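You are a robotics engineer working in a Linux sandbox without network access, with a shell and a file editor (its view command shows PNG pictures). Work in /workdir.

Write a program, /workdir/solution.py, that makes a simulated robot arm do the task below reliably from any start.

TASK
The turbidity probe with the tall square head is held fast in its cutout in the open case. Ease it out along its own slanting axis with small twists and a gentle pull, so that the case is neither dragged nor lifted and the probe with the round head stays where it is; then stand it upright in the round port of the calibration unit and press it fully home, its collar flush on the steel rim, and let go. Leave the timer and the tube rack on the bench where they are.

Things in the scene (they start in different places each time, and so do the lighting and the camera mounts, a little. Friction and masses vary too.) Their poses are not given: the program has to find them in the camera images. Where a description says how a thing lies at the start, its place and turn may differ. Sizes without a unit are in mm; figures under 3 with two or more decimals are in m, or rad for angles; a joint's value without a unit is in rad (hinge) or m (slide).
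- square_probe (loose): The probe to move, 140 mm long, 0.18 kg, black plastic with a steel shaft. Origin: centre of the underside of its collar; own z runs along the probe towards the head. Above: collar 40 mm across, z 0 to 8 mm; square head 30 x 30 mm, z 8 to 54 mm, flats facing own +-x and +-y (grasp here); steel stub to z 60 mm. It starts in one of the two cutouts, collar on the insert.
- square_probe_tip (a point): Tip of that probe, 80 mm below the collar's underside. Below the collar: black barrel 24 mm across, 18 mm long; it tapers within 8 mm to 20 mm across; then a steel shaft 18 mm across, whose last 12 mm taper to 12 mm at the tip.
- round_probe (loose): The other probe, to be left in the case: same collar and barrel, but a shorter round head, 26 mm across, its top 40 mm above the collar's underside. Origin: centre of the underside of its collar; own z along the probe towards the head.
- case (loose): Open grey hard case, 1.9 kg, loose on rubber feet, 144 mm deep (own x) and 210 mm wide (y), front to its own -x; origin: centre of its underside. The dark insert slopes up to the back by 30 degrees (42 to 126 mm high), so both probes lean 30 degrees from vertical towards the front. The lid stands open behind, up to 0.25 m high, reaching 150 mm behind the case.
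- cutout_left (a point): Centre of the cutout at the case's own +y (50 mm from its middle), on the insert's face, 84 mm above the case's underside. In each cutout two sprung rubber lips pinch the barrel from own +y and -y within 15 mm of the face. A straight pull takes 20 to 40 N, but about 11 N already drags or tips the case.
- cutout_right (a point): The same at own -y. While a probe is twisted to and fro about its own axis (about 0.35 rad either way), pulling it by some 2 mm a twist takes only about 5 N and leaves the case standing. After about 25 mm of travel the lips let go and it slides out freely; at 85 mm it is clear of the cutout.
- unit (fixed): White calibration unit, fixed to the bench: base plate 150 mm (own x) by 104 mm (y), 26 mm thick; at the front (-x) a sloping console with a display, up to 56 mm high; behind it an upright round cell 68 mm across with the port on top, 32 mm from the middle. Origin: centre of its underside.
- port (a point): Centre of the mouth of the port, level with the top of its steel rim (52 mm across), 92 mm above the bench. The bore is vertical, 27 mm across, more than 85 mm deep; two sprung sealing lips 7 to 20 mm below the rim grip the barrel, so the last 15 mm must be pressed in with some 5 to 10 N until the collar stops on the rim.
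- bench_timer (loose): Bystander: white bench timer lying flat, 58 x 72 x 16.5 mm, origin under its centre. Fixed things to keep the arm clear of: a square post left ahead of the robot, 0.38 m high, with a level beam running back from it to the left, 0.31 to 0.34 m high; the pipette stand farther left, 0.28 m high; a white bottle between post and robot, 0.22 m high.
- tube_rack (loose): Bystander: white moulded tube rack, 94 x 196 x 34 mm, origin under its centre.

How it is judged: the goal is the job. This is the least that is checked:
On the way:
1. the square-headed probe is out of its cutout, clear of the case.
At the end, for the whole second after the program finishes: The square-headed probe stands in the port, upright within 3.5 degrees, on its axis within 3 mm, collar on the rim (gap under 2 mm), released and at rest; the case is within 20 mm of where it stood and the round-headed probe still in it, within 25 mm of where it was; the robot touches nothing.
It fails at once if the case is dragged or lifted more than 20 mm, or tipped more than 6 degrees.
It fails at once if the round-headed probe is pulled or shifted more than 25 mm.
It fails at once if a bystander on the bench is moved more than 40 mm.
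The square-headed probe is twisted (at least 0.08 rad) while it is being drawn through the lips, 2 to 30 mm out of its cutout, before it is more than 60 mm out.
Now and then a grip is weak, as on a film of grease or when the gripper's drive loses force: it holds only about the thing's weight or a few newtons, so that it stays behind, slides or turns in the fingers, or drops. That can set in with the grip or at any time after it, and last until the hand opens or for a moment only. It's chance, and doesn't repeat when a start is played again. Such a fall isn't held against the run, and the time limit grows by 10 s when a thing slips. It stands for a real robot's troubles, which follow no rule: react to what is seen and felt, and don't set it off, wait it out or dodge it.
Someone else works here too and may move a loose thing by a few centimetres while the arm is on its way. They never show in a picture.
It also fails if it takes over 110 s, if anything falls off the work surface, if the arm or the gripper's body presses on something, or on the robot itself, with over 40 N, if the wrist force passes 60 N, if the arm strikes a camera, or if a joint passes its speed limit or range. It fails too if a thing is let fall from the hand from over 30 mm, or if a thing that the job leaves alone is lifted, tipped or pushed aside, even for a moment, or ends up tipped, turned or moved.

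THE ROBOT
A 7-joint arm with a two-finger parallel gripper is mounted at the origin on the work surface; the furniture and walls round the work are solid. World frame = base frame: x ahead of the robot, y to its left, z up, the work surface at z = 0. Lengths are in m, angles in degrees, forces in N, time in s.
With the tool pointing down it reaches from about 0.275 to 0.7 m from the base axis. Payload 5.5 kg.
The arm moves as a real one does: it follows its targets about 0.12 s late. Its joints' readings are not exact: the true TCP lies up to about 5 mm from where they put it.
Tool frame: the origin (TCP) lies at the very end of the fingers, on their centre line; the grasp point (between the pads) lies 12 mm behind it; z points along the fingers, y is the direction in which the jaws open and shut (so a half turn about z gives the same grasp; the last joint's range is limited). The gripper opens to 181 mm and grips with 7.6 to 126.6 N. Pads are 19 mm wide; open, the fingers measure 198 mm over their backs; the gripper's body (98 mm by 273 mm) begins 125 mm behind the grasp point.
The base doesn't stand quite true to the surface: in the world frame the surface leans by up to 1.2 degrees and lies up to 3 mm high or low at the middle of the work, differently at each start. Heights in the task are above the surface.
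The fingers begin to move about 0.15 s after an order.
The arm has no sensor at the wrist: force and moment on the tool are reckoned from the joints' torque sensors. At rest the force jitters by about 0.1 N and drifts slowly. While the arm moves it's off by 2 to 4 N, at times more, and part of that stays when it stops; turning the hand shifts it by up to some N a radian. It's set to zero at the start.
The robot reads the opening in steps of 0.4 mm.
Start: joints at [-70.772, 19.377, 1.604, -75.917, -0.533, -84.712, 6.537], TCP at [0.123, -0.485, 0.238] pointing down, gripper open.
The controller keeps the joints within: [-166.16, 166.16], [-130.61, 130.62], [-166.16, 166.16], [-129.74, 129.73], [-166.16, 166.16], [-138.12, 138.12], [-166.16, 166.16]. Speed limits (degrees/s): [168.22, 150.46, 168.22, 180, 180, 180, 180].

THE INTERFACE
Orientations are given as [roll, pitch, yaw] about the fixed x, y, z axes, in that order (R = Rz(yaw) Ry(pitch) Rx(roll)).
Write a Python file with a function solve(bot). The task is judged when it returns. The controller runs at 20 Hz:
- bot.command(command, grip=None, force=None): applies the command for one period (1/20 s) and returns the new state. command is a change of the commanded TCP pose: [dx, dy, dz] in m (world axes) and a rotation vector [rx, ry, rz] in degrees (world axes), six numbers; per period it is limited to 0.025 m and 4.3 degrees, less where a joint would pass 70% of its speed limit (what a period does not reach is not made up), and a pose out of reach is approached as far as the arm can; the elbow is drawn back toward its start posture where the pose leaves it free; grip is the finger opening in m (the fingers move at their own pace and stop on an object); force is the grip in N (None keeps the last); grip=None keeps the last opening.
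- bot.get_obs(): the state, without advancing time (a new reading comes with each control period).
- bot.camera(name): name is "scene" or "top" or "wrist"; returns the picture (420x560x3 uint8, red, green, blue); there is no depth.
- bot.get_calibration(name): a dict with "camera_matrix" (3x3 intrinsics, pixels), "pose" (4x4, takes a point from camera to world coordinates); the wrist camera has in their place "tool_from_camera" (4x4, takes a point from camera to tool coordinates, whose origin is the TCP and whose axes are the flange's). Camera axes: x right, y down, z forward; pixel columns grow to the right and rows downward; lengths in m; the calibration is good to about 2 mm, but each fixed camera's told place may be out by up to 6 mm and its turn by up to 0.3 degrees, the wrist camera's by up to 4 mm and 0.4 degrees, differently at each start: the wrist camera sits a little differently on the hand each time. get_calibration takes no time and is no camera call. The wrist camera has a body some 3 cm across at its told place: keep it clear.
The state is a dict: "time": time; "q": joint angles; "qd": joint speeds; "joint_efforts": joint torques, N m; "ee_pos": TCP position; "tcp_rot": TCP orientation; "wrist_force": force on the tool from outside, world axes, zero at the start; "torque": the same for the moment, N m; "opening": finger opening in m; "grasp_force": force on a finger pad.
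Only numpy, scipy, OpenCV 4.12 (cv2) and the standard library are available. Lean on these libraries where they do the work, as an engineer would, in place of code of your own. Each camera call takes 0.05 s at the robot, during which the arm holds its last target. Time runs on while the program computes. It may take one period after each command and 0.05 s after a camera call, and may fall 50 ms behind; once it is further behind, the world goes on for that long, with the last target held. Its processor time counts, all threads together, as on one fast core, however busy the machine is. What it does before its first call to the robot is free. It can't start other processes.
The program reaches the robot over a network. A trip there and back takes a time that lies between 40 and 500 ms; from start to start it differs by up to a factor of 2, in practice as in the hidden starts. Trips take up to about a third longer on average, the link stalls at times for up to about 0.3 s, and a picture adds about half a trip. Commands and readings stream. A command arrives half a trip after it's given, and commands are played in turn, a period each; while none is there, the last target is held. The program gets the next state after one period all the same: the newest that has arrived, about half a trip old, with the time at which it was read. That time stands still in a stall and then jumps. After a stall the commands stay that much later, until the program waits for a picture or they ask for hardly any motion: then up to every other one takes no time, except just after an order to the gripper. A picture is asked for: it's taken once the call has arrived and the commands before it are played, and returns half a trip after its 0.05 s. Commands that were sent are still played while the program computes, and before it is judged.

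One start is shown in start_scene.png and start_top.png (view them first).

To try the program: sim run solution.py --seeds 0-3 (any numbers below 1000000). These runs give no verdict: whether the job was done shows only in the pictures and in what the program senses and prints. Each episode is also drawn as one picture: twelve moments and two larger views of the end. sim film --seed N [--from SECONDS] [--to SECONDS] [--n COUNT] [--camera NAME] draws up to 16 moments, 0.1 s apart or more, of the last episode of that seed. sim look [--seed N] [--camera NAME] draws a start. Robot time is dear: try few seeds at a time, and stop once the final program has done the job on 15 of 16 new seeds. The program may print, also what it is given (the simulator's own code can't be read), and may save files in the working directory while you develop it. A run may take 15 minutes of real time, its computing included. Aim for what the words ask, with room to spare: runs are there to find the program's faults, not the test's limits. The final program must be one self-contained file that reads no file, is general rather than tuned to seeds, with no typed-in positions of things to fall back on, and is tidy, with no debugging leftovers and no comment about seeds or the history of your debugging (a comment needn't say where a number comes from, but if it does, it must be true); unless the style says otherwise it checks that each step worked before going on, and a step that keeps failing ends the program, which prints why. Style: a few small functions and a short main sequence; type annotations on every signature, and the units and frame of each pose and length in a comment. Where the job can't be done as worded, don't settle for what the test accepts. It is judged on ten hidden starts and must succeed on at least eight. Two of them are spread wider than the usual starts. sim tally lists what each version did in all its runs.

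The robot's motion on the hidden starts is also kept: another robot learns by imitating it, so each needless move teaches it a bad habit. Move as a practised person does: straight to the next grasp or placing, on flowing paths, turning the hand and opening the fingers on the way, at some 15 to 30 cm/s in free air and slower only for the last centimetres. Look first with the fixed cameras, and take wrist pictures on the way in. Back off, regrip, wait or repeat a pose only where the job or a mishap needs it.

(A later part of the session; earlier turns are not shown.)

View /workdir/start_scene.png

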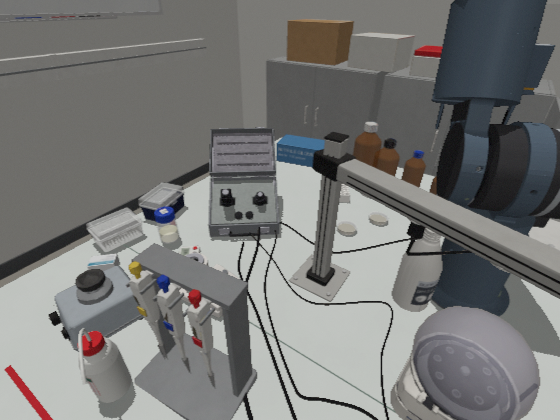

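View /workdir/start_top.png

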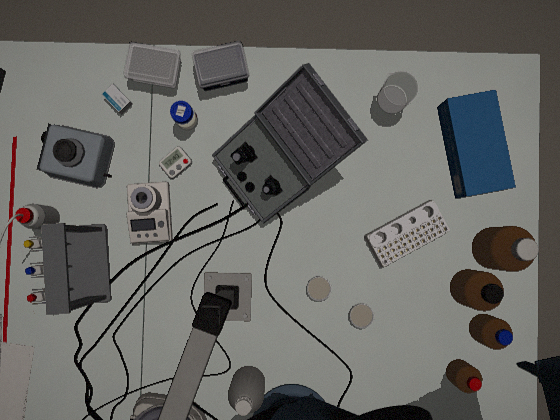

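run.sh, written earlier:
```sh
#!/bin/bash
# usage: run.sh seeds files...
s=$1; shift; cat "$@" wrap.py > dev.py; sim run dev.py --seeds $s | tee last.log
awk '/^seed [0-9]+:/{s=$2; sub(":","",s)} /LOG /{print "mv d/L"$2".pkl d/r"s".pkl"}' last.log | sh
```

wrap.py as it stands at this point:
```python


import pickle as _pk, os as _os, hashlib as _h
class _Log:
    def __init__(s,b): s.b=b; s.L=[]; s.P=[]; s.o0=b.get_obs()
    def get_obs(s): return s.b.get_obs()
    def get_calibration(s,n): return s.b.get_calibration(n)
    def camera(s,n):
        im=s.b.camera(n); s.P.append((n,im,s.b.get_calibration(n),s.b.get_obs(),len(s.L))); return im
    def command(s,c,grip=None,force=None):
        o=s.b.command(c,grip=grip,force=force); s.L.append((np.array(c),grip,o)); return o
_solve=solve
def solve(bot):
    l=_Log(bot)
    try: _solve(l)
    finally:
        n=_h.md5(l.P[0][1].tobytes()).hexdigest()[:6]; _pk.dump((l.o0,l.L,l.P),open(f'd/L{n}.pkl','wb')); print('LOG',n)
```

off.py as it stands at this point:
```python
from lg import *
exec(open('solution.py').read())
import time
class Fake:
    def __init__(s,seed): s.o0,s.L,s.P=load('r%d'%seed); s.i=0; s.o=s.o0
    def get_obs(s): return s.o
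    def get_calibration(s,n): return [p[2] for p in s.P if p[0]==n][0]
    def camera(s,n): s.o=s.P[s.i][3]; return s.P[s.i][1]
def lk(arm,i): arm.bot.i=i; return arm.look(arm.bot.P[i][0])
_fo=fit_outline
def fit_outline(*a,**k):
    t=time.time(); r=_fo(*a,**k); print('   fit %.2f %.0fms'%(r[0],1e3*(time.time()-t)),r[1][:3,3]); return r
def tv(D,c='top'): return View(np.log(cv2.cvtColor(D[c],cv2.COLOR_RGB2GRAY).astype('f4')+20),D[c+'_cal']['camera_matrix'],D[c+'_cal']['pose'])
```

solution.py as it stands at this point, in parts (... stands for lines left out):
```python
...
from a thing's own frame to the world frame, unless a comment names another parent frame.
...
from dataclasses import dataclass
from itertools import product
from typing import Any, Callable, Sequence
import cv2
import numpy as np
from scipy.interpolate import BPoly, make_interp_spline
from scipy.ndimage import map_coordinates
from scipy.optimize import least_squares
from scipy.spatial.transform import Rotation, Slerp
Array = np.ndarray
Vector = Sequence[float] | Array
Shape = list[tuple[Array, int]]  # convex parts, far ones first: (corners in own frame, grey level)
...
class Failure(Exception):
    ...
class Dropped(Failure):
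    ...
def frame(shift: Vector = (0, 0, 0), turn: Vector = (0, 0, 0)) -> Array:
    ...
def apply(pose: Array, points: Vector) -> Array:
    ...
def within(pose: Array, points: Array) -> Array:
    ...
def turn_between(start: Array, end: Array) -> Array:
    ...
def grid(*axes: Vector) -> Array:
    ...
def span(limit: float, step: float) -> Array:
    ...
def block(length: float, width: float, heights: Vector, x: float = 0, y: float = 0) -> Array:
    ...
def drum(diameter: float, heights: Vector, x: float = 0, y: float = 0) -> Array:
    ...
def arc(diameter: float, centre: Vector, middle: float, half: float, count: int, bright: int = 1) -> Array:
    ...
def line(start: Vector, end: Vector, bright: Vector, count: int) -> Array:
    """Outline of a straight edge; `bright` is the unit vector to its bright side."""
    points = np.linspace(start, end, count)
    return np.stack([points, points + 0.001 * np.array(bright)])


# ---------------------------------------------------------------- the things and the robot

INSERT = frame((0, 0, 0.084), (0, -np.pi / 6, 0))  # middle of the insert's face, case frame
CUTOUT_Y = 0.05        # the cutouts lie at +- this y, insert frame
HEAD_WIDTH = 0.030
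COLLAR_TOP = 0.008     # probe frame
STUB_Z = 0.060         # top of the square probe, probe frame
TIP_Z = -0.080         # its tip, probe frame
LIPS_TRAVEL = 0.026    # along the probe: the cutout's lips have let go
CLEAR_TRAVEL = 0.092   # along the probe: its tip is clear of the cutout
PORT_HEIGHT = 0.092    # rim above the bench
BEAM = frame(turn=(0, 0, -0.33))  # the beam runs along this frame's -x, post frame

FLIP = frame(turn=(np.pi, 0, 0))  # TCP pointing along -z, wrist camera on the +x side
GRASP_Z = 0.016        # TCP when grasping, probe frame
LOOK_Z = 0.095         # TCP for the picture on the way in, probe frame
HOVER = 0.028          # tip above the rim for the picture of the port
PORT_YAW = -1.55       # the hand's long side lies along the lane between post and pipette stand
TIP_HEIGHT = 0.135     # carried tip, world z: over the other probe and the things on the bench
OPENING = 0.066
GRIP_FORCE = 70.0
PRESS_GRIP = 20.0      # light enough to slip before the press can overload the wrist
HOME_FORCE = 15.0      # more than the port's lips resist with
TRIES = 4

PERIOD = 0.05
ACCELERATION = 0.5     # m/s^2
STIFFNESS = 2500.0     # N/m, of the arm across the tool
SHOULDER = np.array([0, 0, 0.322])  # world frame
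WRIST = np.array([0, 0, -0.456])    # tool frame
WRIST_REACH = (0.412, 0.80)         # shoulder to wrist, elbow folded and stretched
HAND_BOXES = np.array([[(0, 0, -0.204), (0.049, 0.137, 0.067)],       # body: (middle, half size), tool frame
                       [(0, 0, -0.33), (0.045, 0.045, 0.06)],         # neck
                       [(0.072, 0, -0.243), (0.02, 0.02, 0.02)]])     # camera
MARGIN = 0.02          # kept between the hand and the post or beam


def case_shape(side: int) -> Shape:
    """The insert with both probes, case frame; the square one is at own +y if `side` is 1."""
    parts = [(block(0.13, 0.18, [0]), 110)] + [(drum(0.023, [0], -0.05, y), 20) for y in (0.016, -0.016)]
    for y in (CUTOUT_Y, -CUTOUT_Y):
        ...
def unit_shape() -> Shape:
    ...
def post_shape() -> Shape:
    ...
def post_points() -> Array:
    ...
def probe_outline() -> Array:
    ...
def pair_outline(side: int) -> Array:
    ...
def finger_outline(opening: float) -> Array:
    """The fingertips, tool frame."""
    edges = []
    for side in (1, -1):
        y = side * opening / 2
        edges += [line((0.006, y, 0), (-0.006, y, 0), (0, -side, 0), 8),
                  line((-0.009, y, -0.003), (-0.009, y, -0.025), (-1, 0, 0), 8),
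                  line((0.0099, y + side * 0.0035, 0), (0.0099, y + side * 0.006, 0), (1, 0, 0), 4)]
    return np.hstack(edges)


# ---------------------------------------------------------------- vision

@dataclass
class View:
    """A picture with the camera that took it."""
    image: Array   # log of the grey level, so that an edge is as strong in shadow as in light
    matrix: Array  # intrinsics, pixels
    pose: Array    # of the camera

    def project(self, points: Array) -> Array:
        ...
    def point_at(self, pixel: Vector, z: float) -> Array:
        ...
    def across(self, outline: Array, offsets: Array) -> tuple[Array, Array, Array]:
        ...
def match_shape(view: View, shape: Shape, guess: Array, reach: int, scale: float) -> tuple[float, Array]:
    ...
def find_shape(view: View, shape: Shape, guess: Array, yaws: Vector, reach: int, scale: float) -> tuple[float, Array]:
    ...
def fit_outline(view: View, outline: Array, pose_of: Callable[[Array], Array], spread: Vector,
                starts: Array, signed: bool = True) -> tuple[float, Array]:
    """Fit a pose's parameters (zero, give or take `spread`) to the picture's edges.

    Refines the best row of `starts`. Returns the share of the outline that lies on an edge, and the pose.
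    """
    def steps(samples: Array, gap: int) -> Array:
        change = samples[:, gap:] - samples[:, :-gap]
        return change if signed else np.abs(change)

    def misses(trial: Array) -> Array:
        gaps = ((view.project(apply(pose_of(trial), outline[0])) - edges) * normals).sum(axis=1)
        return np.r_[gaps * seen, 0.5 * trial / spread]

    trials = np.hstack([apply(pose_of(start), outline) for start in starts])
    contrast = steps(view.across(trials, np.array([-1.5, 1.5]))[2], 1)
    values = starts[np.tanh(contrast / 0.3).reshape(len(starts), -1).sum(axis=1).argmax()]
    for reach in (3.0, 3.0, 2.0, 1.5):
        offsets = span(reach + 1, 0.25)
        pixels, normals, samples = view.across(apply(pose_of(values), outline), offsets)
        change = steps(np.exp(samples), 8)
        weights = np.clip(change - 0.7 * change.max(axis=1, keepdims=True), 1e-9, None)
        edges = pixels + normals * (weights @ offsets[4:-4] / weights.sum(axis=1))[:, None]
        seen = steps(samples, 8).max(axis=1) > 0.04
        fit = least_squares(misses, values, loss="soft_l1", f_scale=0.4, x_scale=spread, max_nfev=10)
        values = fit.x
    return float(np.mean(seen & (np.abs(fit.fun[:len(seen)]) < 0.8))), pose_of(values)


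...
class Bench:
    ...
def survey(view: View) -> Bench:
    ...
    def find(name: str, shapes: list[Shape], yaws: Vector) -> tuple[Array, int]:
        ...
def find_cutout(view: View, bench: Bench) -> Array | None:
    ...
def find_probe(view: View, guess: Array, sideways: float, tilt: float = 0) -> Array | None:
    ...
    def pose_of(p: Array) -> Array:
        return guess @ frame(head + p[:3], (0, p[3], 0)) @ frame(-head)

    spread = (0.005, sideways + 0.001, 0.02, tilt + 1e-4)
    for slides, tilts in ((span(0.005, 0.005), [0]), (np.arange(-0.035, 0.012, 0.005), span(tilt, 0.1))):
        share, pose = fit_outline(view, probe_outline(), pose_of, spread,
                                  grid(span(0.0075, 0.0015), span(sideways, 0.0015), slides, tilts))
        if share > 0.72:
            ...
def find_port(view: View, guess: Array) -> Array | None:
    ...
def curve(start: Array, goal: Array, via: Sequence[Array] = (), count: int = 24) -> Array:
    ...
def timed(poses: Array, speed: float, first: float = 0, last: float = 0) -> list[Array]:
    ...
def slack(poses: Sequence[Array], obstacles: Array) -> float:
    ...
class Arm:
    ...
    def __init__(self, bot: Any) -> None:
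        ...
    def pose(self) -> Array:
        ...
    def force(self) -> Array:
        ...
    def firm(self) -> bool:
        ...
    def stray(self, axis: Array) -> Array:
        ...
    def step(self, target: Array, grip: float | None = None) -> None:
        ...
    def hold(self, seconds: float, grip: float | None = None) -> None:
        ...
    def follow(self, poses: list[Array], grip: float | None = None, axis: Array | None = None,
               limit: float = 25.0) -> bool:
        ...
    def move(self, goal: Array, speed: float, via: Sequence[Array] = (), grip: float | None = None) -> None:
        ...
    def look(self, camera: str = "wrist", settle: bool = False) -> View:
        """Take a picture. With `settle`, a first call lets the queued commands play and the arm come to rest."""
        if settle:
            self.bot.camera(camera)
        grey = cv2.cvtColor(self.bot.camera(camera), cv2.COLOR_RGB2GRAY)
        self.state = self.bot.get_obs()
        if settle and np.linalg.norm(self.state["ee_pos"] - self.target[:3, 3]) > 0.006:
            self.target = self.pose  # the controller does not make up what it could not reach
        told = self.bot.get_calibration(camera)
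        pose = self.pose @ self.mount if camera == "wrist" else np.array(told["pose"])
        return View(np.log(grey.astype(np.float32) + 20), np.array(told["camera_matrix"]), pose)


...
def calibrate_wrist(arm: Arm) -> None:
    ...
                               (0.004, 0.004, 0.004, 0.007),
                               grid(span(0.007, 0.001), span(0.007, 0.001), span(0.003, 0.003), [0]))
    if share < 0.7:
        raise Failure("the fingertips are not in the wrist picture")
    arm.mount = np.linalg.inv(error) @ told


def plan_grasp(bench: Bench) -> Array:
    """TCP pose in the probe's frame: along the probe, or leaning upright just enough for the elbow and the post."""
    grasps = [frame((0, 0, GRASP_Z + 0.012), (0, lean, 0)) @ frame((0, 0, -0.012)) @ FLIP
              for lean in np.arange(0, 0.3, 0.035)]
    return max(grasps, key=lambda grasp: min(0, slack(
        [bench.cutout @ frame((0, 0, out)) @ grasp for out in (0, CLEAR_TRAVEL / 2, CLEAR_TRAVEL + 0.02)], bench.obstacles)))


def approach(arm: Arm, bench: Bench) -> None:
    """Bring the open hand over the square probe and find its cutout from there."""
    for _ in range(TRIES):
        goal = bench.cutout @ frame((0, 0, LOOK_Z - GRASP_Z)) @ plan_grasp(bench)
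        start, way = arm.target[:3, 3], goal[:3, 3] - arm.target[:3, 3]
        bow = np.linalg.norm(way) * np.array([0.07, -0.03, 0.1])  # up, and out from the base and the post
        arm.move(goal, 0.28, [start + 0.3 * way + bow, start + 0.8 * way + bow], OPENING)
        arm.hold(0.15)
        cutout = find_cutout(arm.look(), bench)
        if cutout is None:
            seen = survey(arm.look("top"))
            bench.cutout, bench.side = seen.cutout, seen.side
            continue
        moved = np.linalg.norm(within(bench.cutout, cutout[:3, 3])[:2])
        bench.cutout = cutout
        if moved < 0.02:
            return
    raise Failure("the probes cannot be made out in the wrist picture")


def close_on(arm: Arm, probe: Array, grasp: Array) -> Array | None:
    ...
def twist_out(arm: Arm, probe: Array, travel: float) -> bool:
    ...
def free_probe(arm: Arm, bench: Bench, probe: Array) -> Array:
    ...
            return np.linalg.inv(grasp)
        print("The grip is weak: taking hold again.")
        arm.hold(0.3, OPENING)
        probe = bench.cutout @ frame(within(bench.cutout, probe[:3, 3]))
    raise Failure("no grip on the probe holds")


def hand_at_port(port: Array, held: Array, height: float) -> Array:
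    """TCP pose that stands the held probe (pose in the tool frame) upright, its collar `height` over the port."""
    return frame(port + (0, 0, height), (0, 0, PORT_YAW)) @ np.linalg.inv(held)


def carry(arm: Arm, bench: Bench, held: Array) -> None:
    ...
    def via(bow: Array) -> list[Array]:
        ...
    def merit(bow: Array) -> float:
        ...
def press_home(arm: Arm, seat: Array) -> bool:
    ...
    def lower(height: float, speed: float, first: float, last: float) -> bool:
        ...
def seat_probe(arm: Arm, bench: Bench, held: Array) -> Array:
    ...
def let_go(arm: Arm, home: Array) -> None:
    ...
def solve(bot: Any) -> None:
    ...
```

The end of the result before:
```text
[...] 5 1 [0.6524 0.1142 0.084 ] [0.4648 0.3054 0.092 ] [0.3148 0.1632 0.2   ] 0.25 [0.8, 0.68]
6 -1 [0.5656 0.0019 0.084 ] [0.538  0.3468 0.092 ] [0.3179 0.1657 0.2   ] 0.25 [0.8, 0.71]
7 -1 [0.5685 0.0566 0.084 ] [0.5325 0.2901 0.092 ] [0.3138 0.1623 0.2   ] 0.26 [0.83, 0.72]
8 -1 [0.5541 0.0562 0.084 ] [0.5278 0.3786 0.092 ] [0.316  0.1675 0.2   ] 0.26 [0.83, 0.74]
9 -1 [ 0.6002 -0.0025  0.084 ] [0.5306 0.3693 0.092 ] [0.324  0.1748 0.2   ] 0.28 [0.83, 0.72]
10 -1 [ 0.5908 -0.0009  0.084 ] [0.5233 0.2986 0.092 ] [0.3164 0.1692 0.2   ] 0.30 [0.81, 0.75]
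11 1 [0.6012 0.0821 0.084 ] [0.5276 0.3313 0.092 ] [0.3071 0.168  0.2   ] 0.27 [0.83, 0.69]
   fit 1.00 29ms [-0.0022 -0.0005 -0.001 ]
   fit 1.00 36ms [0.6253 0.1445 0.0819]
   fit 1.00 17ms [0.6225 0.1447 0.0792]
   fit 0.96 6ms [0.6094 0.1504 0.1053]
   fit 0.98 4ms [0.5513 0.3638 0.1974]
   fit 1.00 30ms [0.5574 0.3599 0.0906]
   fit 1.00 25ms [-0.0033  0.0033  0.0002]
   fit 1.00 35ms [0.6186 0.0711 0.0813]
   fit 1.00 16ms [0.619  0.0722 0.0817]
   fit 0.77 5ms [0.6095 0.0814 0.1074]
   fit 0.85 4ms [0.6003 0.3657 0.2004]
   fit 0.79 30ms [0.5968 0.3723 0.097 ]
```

```bash
cd /workdir; python3 - <<'E'
s=open('solution.py').read()
a=s.index("def plan_grasp"); b=s.index("def approach")
hp=s[s.index("def hand_at_port"):s.index("def carry")]
s=s.replace(hp,"")
s=s[:a]+hp+'''def plan_grasp(bench: Bench) -> Array:
    """TCP pose in the probe's frame: along the probe, or leaning just enough for the arm's reach and the post."""
    def room(grasp: Array) -> float:
        poses = [bench.cutout @ frame((0, 0, out)) @ grasp for out in (0, CLEAR_TRAVEL / 2, CLEAR_TRAVEL + 0.01)]
        return min(0, slack([*poses, hand_at_port(bench.port, np.linalg.inv(grasp), HOVER - TIP_Z)], bench.obstacles))

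    return max((frame((0, 0, GRASP_Z + 0.012), (0, lean, 0)) @ frame((0, 0, -0.012)) @ FLIP
                for lean in np.arange(0, 0.3, 0.035)), key=room)


'''+s[b:]
s=s.replace("if share > 0.72:","if share > 0.65:")
open('solution.py','w').write(s)
w=open('wrap.py').read()
w=w.replace("    try: _solve(l)\n","    global _l; _l=l\n    try: _solve(l); l.camera('top'); l.camera('scene')\n")
w+='''
_fo=fit_outline
def fit_outline(*a,**k):
    r=_fo(*a,**k); print('  t=%.1f fit%d %.2f'%(_l.get_obs()['time'],a[1].shape[1],r[0]),(r[1][:3,3]*1e3).round(1)); return r
'''
open('wrap.py','w').write(w)
E
cat > rep.py <<'E'
from off import *
import off; off.fit_outline=off._fo
for s in sys.argv[1:]:
    f=Fake(int(s)); arm=Arm(f); L,P=f.L,f.P; b=survey(lk(arm,0)); t=np.array([l[2]['time'] for l in L])
    case=b.cutout@np.linalg.inv(INSERT@frame((0,b.side*.05,0)))
    gf=np.array([l[2]['grasp_force'] for l in L]); op=np.array([l[2]['opening'] for l in L]); Q=np.array([l[2]['q'] for l in L])
    msg=''
    if P[-2][0]=='top':
        a=lk(arm,0); e=lk(arm,len(P)-2); sh=[]
        for pt in ((0,-b.side*.05,.09),(.12,0,.19)):
            u=a.project(apply(case,pt)).round().astype(int); r=22
            W=np.eye(2,3,dtype='f4'); W[:,2]=u-r
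            try: c,W=cv2.findTransformECC(a.image[u[1]-r:u[1]+r,u[0]-r:u[0]+r].copy(),e.image,W,cv2.MOTION_TRANSLATION); sh.append('%.1fmm(%.2f)'%(np.linalg.norm(W[:,2]-(u-r))*2.3,c))
            except Exception: sh.append('?')
        msg='case shift '+' '.join(sh)
    i=np.where((gf>1))[0]; print(s,'case',case[:2,3].round(3),round(np.degrees(np.arctan2(case[1,0],case[0,0]))),b.side,'port',b.port[:2].round(3),msg,'q4min %.0f q7max %.0f'%(Q[:,3].min(),Q[:,6].max()),'grip',[(round(t[j],1),round(gf[j])) for j in range(1,len(gf)) if abs(gf[j]-gf[j-1])>8])
E
./run.sh 0-5 solution.py; python3 rep.py 0 1 2 3 4 5
```

```text
seed 0: ran (27.42 s, 0.4 s of it while the program computed)
  peaks (forces smoothed over 0.04 s; joint_speed as a share of its limit): {'wrist_N': 42.5, 'joint_speed': 0.42}
  printed:
      t=0.8 fit40 1.00 [-2.7  3.  -1.5]
      t=4.8 fit90 0.96 [646.1  67.2  85.1]
      t=6.4 fit52 0.98 [645.3  67.6  83.5]
      t=11.1 fit52 0.98 [641.5  69.6  93.2]
    The grip is weak: taking hold again.
      t=12.2 fit52 0.90 [640.7  72.   98.2]
      t=17.2 fit52 0.88 [638.2  75.2 108.9]
      t=20.3 fit52 0.98 [591.1 369.3 196. ]
      t=20.3 fit52 1.00 [587.7 371.   94.2]
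      t=25.4 fit52 1.00 [587.1 372.8  89.9]
    The probe is home in the port.
    LOG e3263d
seed 1: ran (23.85 s, 2.92 s of it while the program computed)
  peaks (forces smoothed over 0.04 s; joint_speed as a share of its limit): {'wrist_N': 18.06, 'joint_speed': 0.42}
  printed:
      t=0.8 fit40 1.00 [-2.2 -0.5 -1. ]
      t=5.0 fit90 0.50 [623.4 143.4  84. ]
      t=5.1 fit90 0.44 [574.   57.   85.5]
      t=6.3 fit90 1.00 [622.5 142.1  80.4]
      t=7.9 fit52 1.00 [622.4 144.6  80.1]
      t=13.9 fit52 0.85 [614.1 149.4 101.7]
    The grip is weak: taking hold again.
      t=15.2 fit52 0.54 [609.7 149.8 104.9]
      t=15.3 fit52 0.56 [620.3 149.8  76.7]
      t=16.6 fit90 0.70 [618.6 143.7  70.9]
      t=16.7 fit90 0.49 [587.6  66.4  62.9]
      t=18.3 fit90 0.61 [620.2 145.9  75.4]
      t=18.4 fit90 0.43 [576.5  54.7  72.7]
      t=19.7 fit90 0.58 [620.6 139.9  66.3]
      t=19.8 fit90 0.38 [573.7  56.5  80. ]
      t=21.1 fit90 0.59 [620.1 143.1  70.1]
      t=21.2 fit90 0.38 [572.2  61.7  86.5]
    Stopped: the probes cannot be made out in the wrist picture.
    LOG cecde1
seed 2: ran (7.35 s, 0.77 s of it while the program computed)
  peaks (forces smoothed over 0.04 s; joint_speed as a share of its limit): {'wrist_N': 1.34, 'joint_speed': 0.27}
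  printed:
      t=0.8 fit40 1.00 [-3.3  3.3  0.2]
      t=4.7 fit90 0.61 [619.2  68.5  84. ]
      t=4.8 fit90 0.44 [540.7  12.6  91.9]
    Stopped: the calibration unit is not in the top picture.
    LOG f68450
seed 3: ran (17.2 s, 0.4 s of it while the program computed)
  peaks (forces smoothed over 0.04 s; joint_speed as a share of its limit): {'wrist_N': 22.54, 'joint_speed': 0.43}
  printed:
      t=0.8 fit40 1.00 [-0.5  2.1 -2.2]
      t=4.2 fit90 1.00 [535.6  -3.2  81.2]
      t=5.7 fit52 0.94 [533.3  -3.1  79.8]
      t=15.3 fit52 0.48 [520.7   3.2 102.5]
      t=15.3 fit52 0.48 [520.7   3.2 102.5]
    Stopped: the probe is not seen between the fingers.
    LOG 3c5e0e
seed 4: ran (27.11 s, 0.4 s of it while the program computed)
  peaks (forces smoothed over 0.04 s; joint_speed as a share of its limit): {'wrist_N': 37.06, 'joint_speed': 0.42}
  printed:
      t=0.9 fit40 1.00 [0.4 2.3 2.6]
      t=5.2 fit90 1.00 [667.   92.4  83.4]
      t=6.8 fit52 0.85 [667.   92.4  83.4]
      t=16.2 fit52 0.73 [658.  100.3 106.8]
      t=19.1 fit52 0.83 [591.4 281.9 200.9]
      t=19.1 fit52 1.00 [598.  283.4  90.6]
      t=25.1 fit52 1.00 [599.8 284.7  89.5]
    The probe is home in the port.
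    LOG 11184a
seed 5: ran (19.74 s, 2.53 s of it while the program computed)
  peaks (forces smoothed over 0.04 s; joint_speed as a share of its limit): {'wrist_N': 11.85, 'joint_speed': 0.42}
  printed:
      t=0.7 fit40 1.00 [2.5 3.4 1. ]
      t=4.9 fit90 1.00 [653.6 119.4  81.9]
      t=6.3 fit52 1.00 [653.6 120.7  81.2]
      t=11.0 fit52 0.96 [648.9 123.9  93.2]
    The grip is weak: taking hold again.
      t=12.0 fit52 0.50 [648.1 126.9  97.5]
      t=12.1 fit52 0.50 [648.1 126.9  97.5]
      t=13.4 fit90 0.69 [651.8 126.2  86.2]
      t=13.5 fit90 0.41 [580.1  59.7  93.1]
      t=14.8 fit90 0.72 [652.3 124.9  86.3]
      t=14.9 fit90 0.43 [580.8  57.   90.2]
      t=16.0 fit90 0.70 [652.3 124.   86.7]
      t=16.1 fit90 0.44 [579.7  62.  102.6]
      t=17.2 fit90 0.72 [651.7 125.4  86.7]
      t=17.3 fit90 0.43 [581.1  52.3  81.4]
    Stopped: the probes cannot be made out in the wrist picture.
    LOG ffc3eb
seed 0 drawn, picture: /workdir/pics/film_27_0.png
seed 1 drawn, picture: /workdir/pics/film_27_1.png
seed 2 drawn, picture: /workdir/pics/film_27_2.png
seed 3 drawn, picture: /workdir/pics/film_27_3.png
seed 4 drawn, picture: /workdir/pics/film_27_4.png
seed 5 drawn, picture: /workdir/pics/film_27_5.png
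6 run
0 case [0.608 0.032] -55 1 port [0.591 0.37 ] case shift 2.6mm(1.00) 1.7mm(0.93) q4min -103 q7max 129 grip [(np.float64(7.0), 57), (np.float64(7.0), 70), (np.float64(9.5), 56), (np.float64(9.6), 36), (np.float64(9.9), 70), (np.float64(11.4), 0), (np.float64(13.1), 71), (np.float64(20.9), 20), (np.float64(23.9), 0)]
1 case [0.594 0.103] -30 1 port [0.553 0.363] case shift 0.5mm(1.00) 0.6mm(0.96) q4min -115 q7max 112 grip [(np.float64(8.6), 70), (np.float64(13.1), 35), (np.float64(13.2), 70), (np.float64(14.3), 0)]
2 case [0.583 0.036] -53 1 port [0.603 0.375] case shift 1.0mm(0.78) 0.3mm(0.99) q4min -107 q7max 112 grip []
3 case [0.564 0.027] -39 -1 port [0.397 0.349] case shift 0.7mm(0.93) 2.0mm(0.93) q4min -127 q7max 120 grip [(np.float64(6.4), 69)]
4 case [0.621 0.057] -53 1 port [0.591 0.282] case shift 0.7mm(1.00) 0.7mm(0.97) q4min -102 q7max 123 grip [(np.float64(7.4), 70), (np.float64(19.9), 20), (np.float64(23.6), 0)]
5 case [0.615 0.081] -48 1 port [0.465 0.305] case shift 0.5mm(1.00) 0.5mm(0.96) q4min -104 q7max 120 grip [(np.float64(6.9), 60), (np.float64(6.9), 70), (np.float64(9.9), 44), (np.float64(11.3), 0)]
```

```bash
cd /workdir; cat > vis.py <<'E'
from off import *
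import off
shots=[]
def fit2(view,outline,*a,**k):
    r=off._fo(view,outline,*a,**k); f=3
    im=cv2.cvtColor(cv2.resize(((view.image-3)*100).clip(0,255).astype('u1'),None,fx=f,fy=f,interpolation=cv2.INTER_CUBIC),cv2.COLOR_GRAY2BGR)
    U=view.project(apply(r[1],outline[0]))
    for u in U: cv2.circle(im,tuple(np.round(u*f+1).astype(int)),1,(0,0,255),-1)
    c=((U.min(0)+U.max(0))/2*f).astype(int); im=cv2.getRectSubPix(im,(600,450),tuple(map(float,c))); cv2.putText(im,'%.2f'%r[0],(5,20),0,.7,(0,255,0),2); shots.append(im); print(len(shots),round(r[0],2),r[1][:3,3]); return r
def start(s):
    off.fit_outline=off._fo; arm=Arm(Fake(s)); b=survey(lk(arm,0)); arm.bot.i=1; calibrate_wrist(arm); off.fit_outline=fit2; return arm,b
def show(n=3):
    while len(shots)%n: shots.append(shots[0]*0)
    cv2.imwrite('a.png',np.vstack([np.hstack(shots[i:i+n]) for i in range(0,len(shots),n)]))
def at(arm,t): return lk(arm,int(np.argmin([abs(p[3]['time']-t) if p[0]=='wrist' else 99 for p in arm.bot.P])))
E
python3 - <<'E'
from vis import *
for s in (1,2):
    arm,b=start(s); find_cutout(lk(arm,2),b); shots.pop()
for s,ts in ((1,(13.9,15.2)),(3,(15.3,)),(5,(12.0,)),(4,(6.8,16.2,19.1))):
    arm,b=start(s)
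    for t in ts:
        v=at(arm,t); n=len(shots); find_probe(v,arm.pose@FLIP@frame((0,0,-.016)),.009); del shots[n+1:]
show()
for s in (0,5): plot(s,6,12.5,'p%d.png'%s)
cv2.imwrite('b.png',np.hstack([cv2.resize(cv2.imread(f),(1000,1100),interpolation=cv2.INTER_AREA) for f in ('p0.png','p5.png')]))
E
```

View /workdir/a.png

View /workdir/b.png

```text
1 0.5 [0.6234 0.1434 0.084 ]
2 0.44 [0.574  0.057  0.0855]
2 0.61 [0.6192 0.0685 0.084 ]
3 0.44 [0.5407 0.0126 0.0919]
3 0.85 [0.6141 0.1494 0.1017]
4 0.4 [0.6124 0.1546 0.107 ]
5 0.46 [0.6201 0.15   0.0776]
5 0.85 [0.519  0.0038 0.1081]
6 0.5 [0.6481 0.127  0.0974]
7 0.5 [0.6481 0.127  0.0974]
7 0.65 [0.6668 0.0921 0.0833]
8 0.73 [0.658  0.1003 0.1068]
9 0.83 [0.5914 0.2819 0.2009]
```

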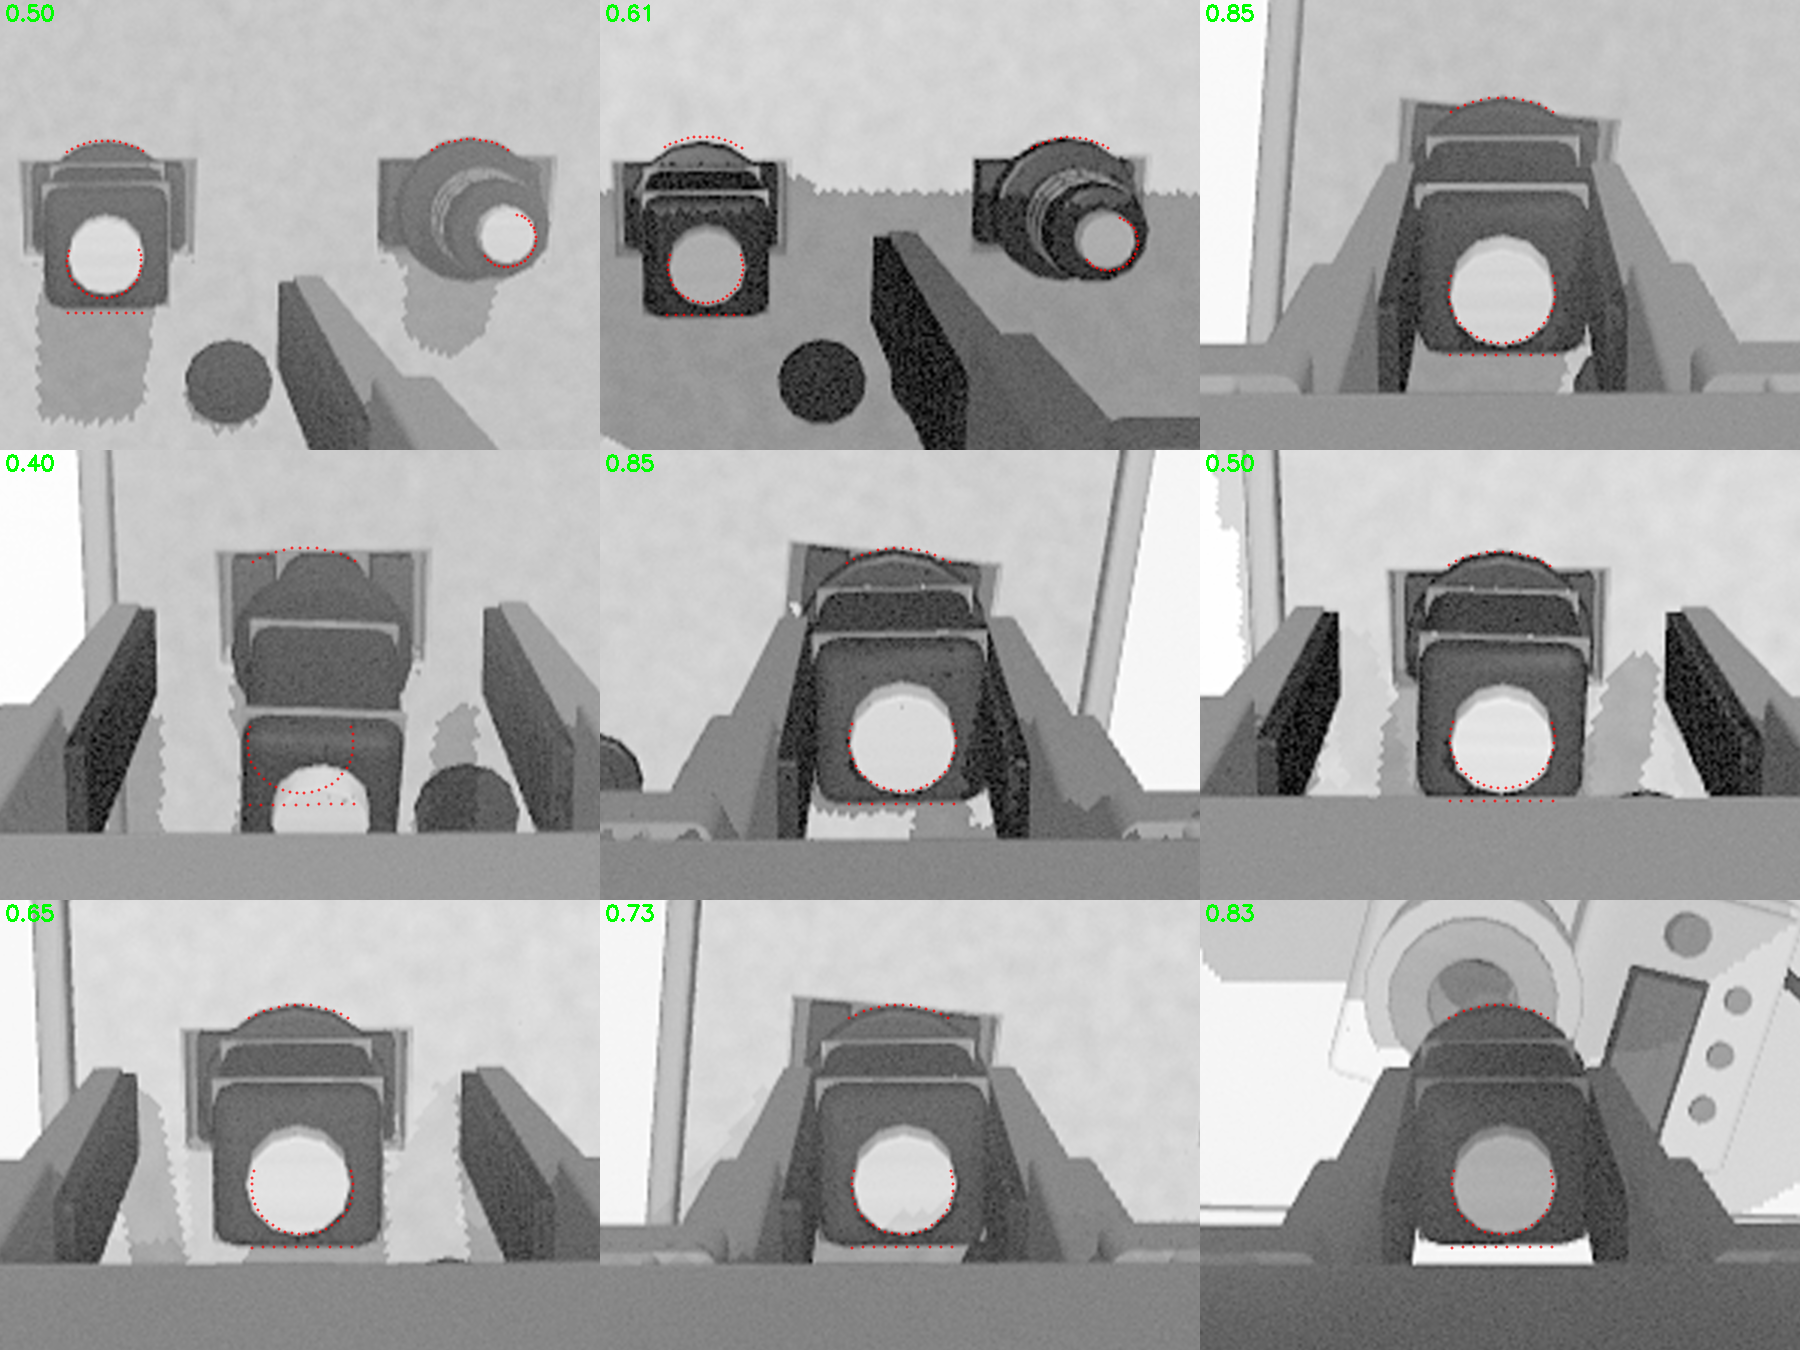

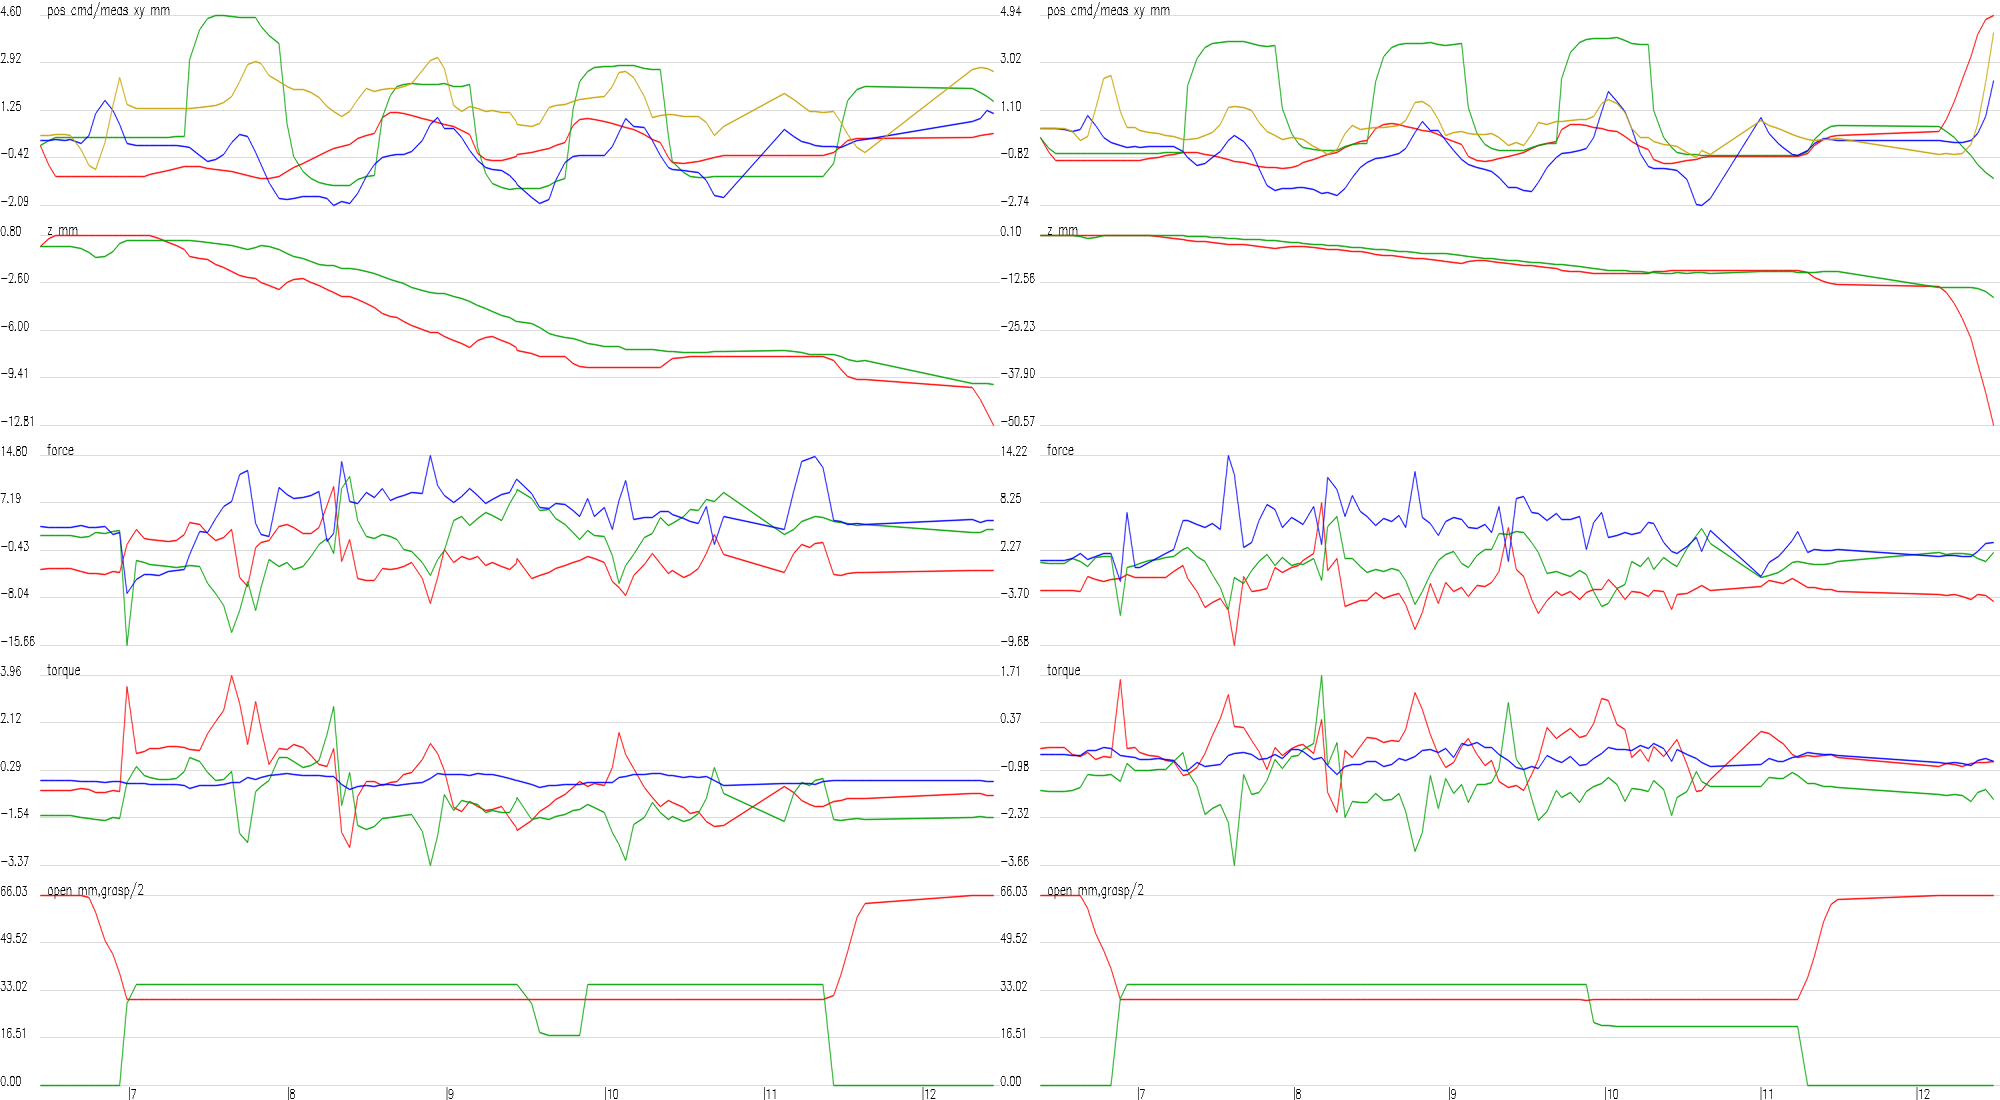

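```bash
cd /workdir; python3 - <<'E'
s=open('solution.py').read()
s=s.replace('''    def misses(trial: Array) -> Array:
        gaps''','''    def misses(change: Array) -> Array:
        trial = values + change
        gaps''')
s=s.replace('''        change = steps(np.exp(samples), 8)
        weights = np.clip(change - 0.7 * change.max(axis=1, keepdims=True), 1e-9, None)''','''        rise = steps(np.exp(samples), 8)
        weights = np.clip(rise - 0.7 * rise.max(axis=1, keepdims=True), 1e-9, None)''')
s=s.replace('''        seen = steps(samples, 8).max(axis=1) > 0.04
        fit = least_squares(misses, values, loss="soft_l1", f_scale=0.4, x_scale=spread, max_nfev=10)
        values = fit.x
    return float(np.mean(seen & (np.abs(fit.fun[:len(seen)]) < 0.8))), pose_of(values)''','''        in_sight = pixels[:, 1] < view.last_row
        seen = in_sight & (steps(samples, 8).max(axis=1) > 0.04)
        fit = least_squares(misses, np.zeros(len(spread)), loss="soft_l1", f_scale=0.4, x_scale=spread, max_nfev=10)
        values = values + fit.x
    hits = seen & (np.abs(fit.fun[:len(seen)]) < 0.8)
    return hits.sum() / max(in_sight.sum(), 0.7 * len(hits)), pose_of(values)''')
s=s.replace('''    trials = np.hstack([apply(pose_of(start), outline) for start in starts])
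    contrast = steps(view.across(trials, np.array([-1.5, 1.5]))[2], 1)
    values = starts[np.tanh(contrast / 0.3).reshape''','''    trials = np.hstack([apply(pose_of(start), outline) for start in starts])
    pixels, _, samples = view.across(trials, np.array([-1.5, 1.5]))
    contrast = steps(samples, 1)[:, 0] * (pixels[:, 1] < view.last_row)
    values = starts[np.tanh(contrast / 0.3).reshape''')
s=s.replace('''    pose: Array    # of the camera
''','''    pose: Array    # of the camera
    last_row: float = np.inf  # the hand's body hides the rows below
''')
s=s.replace('''        pose = self.pose @ self.mount if camera == "wrist" else np.array(told["pose"])
        return View(np.log(grey.astype(np.float32) + 20), np.array(told["camera_matrix"]), pose)''','''        image, matrix = np.log(grey.astype(np.float32) + 20), np.array(told["camera_matrix"])
        if camera != "wrist":
            return View(image, matrix, np.array(told["pose"]))
        return View(image, matrix, self.pose @ self.mount, View(image, matrix, self.mount).project(BODY_EDGE)[1] - 4)''')
s=s.replace("MARGIN = 0.02 ","BODY_EDGE = np.array([0.034, 0, -0.137])  # where the body cuts off the wrist camera's view, tool frame\nMARGIN = 0.02 ")
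open('solution.py','w').write(s)
E
python3 - <<'E'
from vis import *
for s in range(6):
    arm,b=start(s); v=lk(arm,1); print('edge',v.last_row+4,np.argmin(np.diff(v.image[270:330,275:285].mean(1)))+270.5)
    b.cutout=find_cutout(lk(arm,2),b)
    if s==2: continue
    v=at(arm,{0:6.4,1:7.9,3:5.7,4:6.8,5:6.3}[s]); q=find_probe(v,b.cutout,.009)
    for vv,pp in ((v,q),(lk(arm,2),b.cutout)):
        zs=np.arange(0.0,.06,.0005); U=vv.project(apply(pp,np.array([[(.0155,y,z) for y in np.linspace(-.008,.008,9)] for z in zs])))
        pr=np.exp(map_coordinates(vv.image,[U[...,1],U[...,0]],order=1)).mean(1); d=pr[8:]-pr[:-8]; z=zs[4:-4]
        print('   bands', [(z[m][d[m].argmin()].round(4),d[m].min().round()) for m in (z<.032,z>.032)])
for s in (0,4):
    o,L,P=load('r%d'%s); t=[l[2]['time'] for l in L]; i=[k for k,l in enumerate(L) if l[1]==.066][-1]
    for c,g,o in L[i-8:i+8]: print(o['time'],c[2].round(4),o['ee_pos'],o['wrist_force'].round(1),o['grasp_force'])
E
```

```text
edge 271.125516014496 305.5
1 0.96 [0.646  0.0672 0.0851]
2 0.49 [0.6457 0.0672 0.0815]
3 0.49 [0.6457 0.0672 0.0816]
Traceback (most recent call last):
  File "<stdin>", line 8, in <module>
  File "<string>", line 44, in apply
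TypeError: 'NoneType' object is not subscriptable
```

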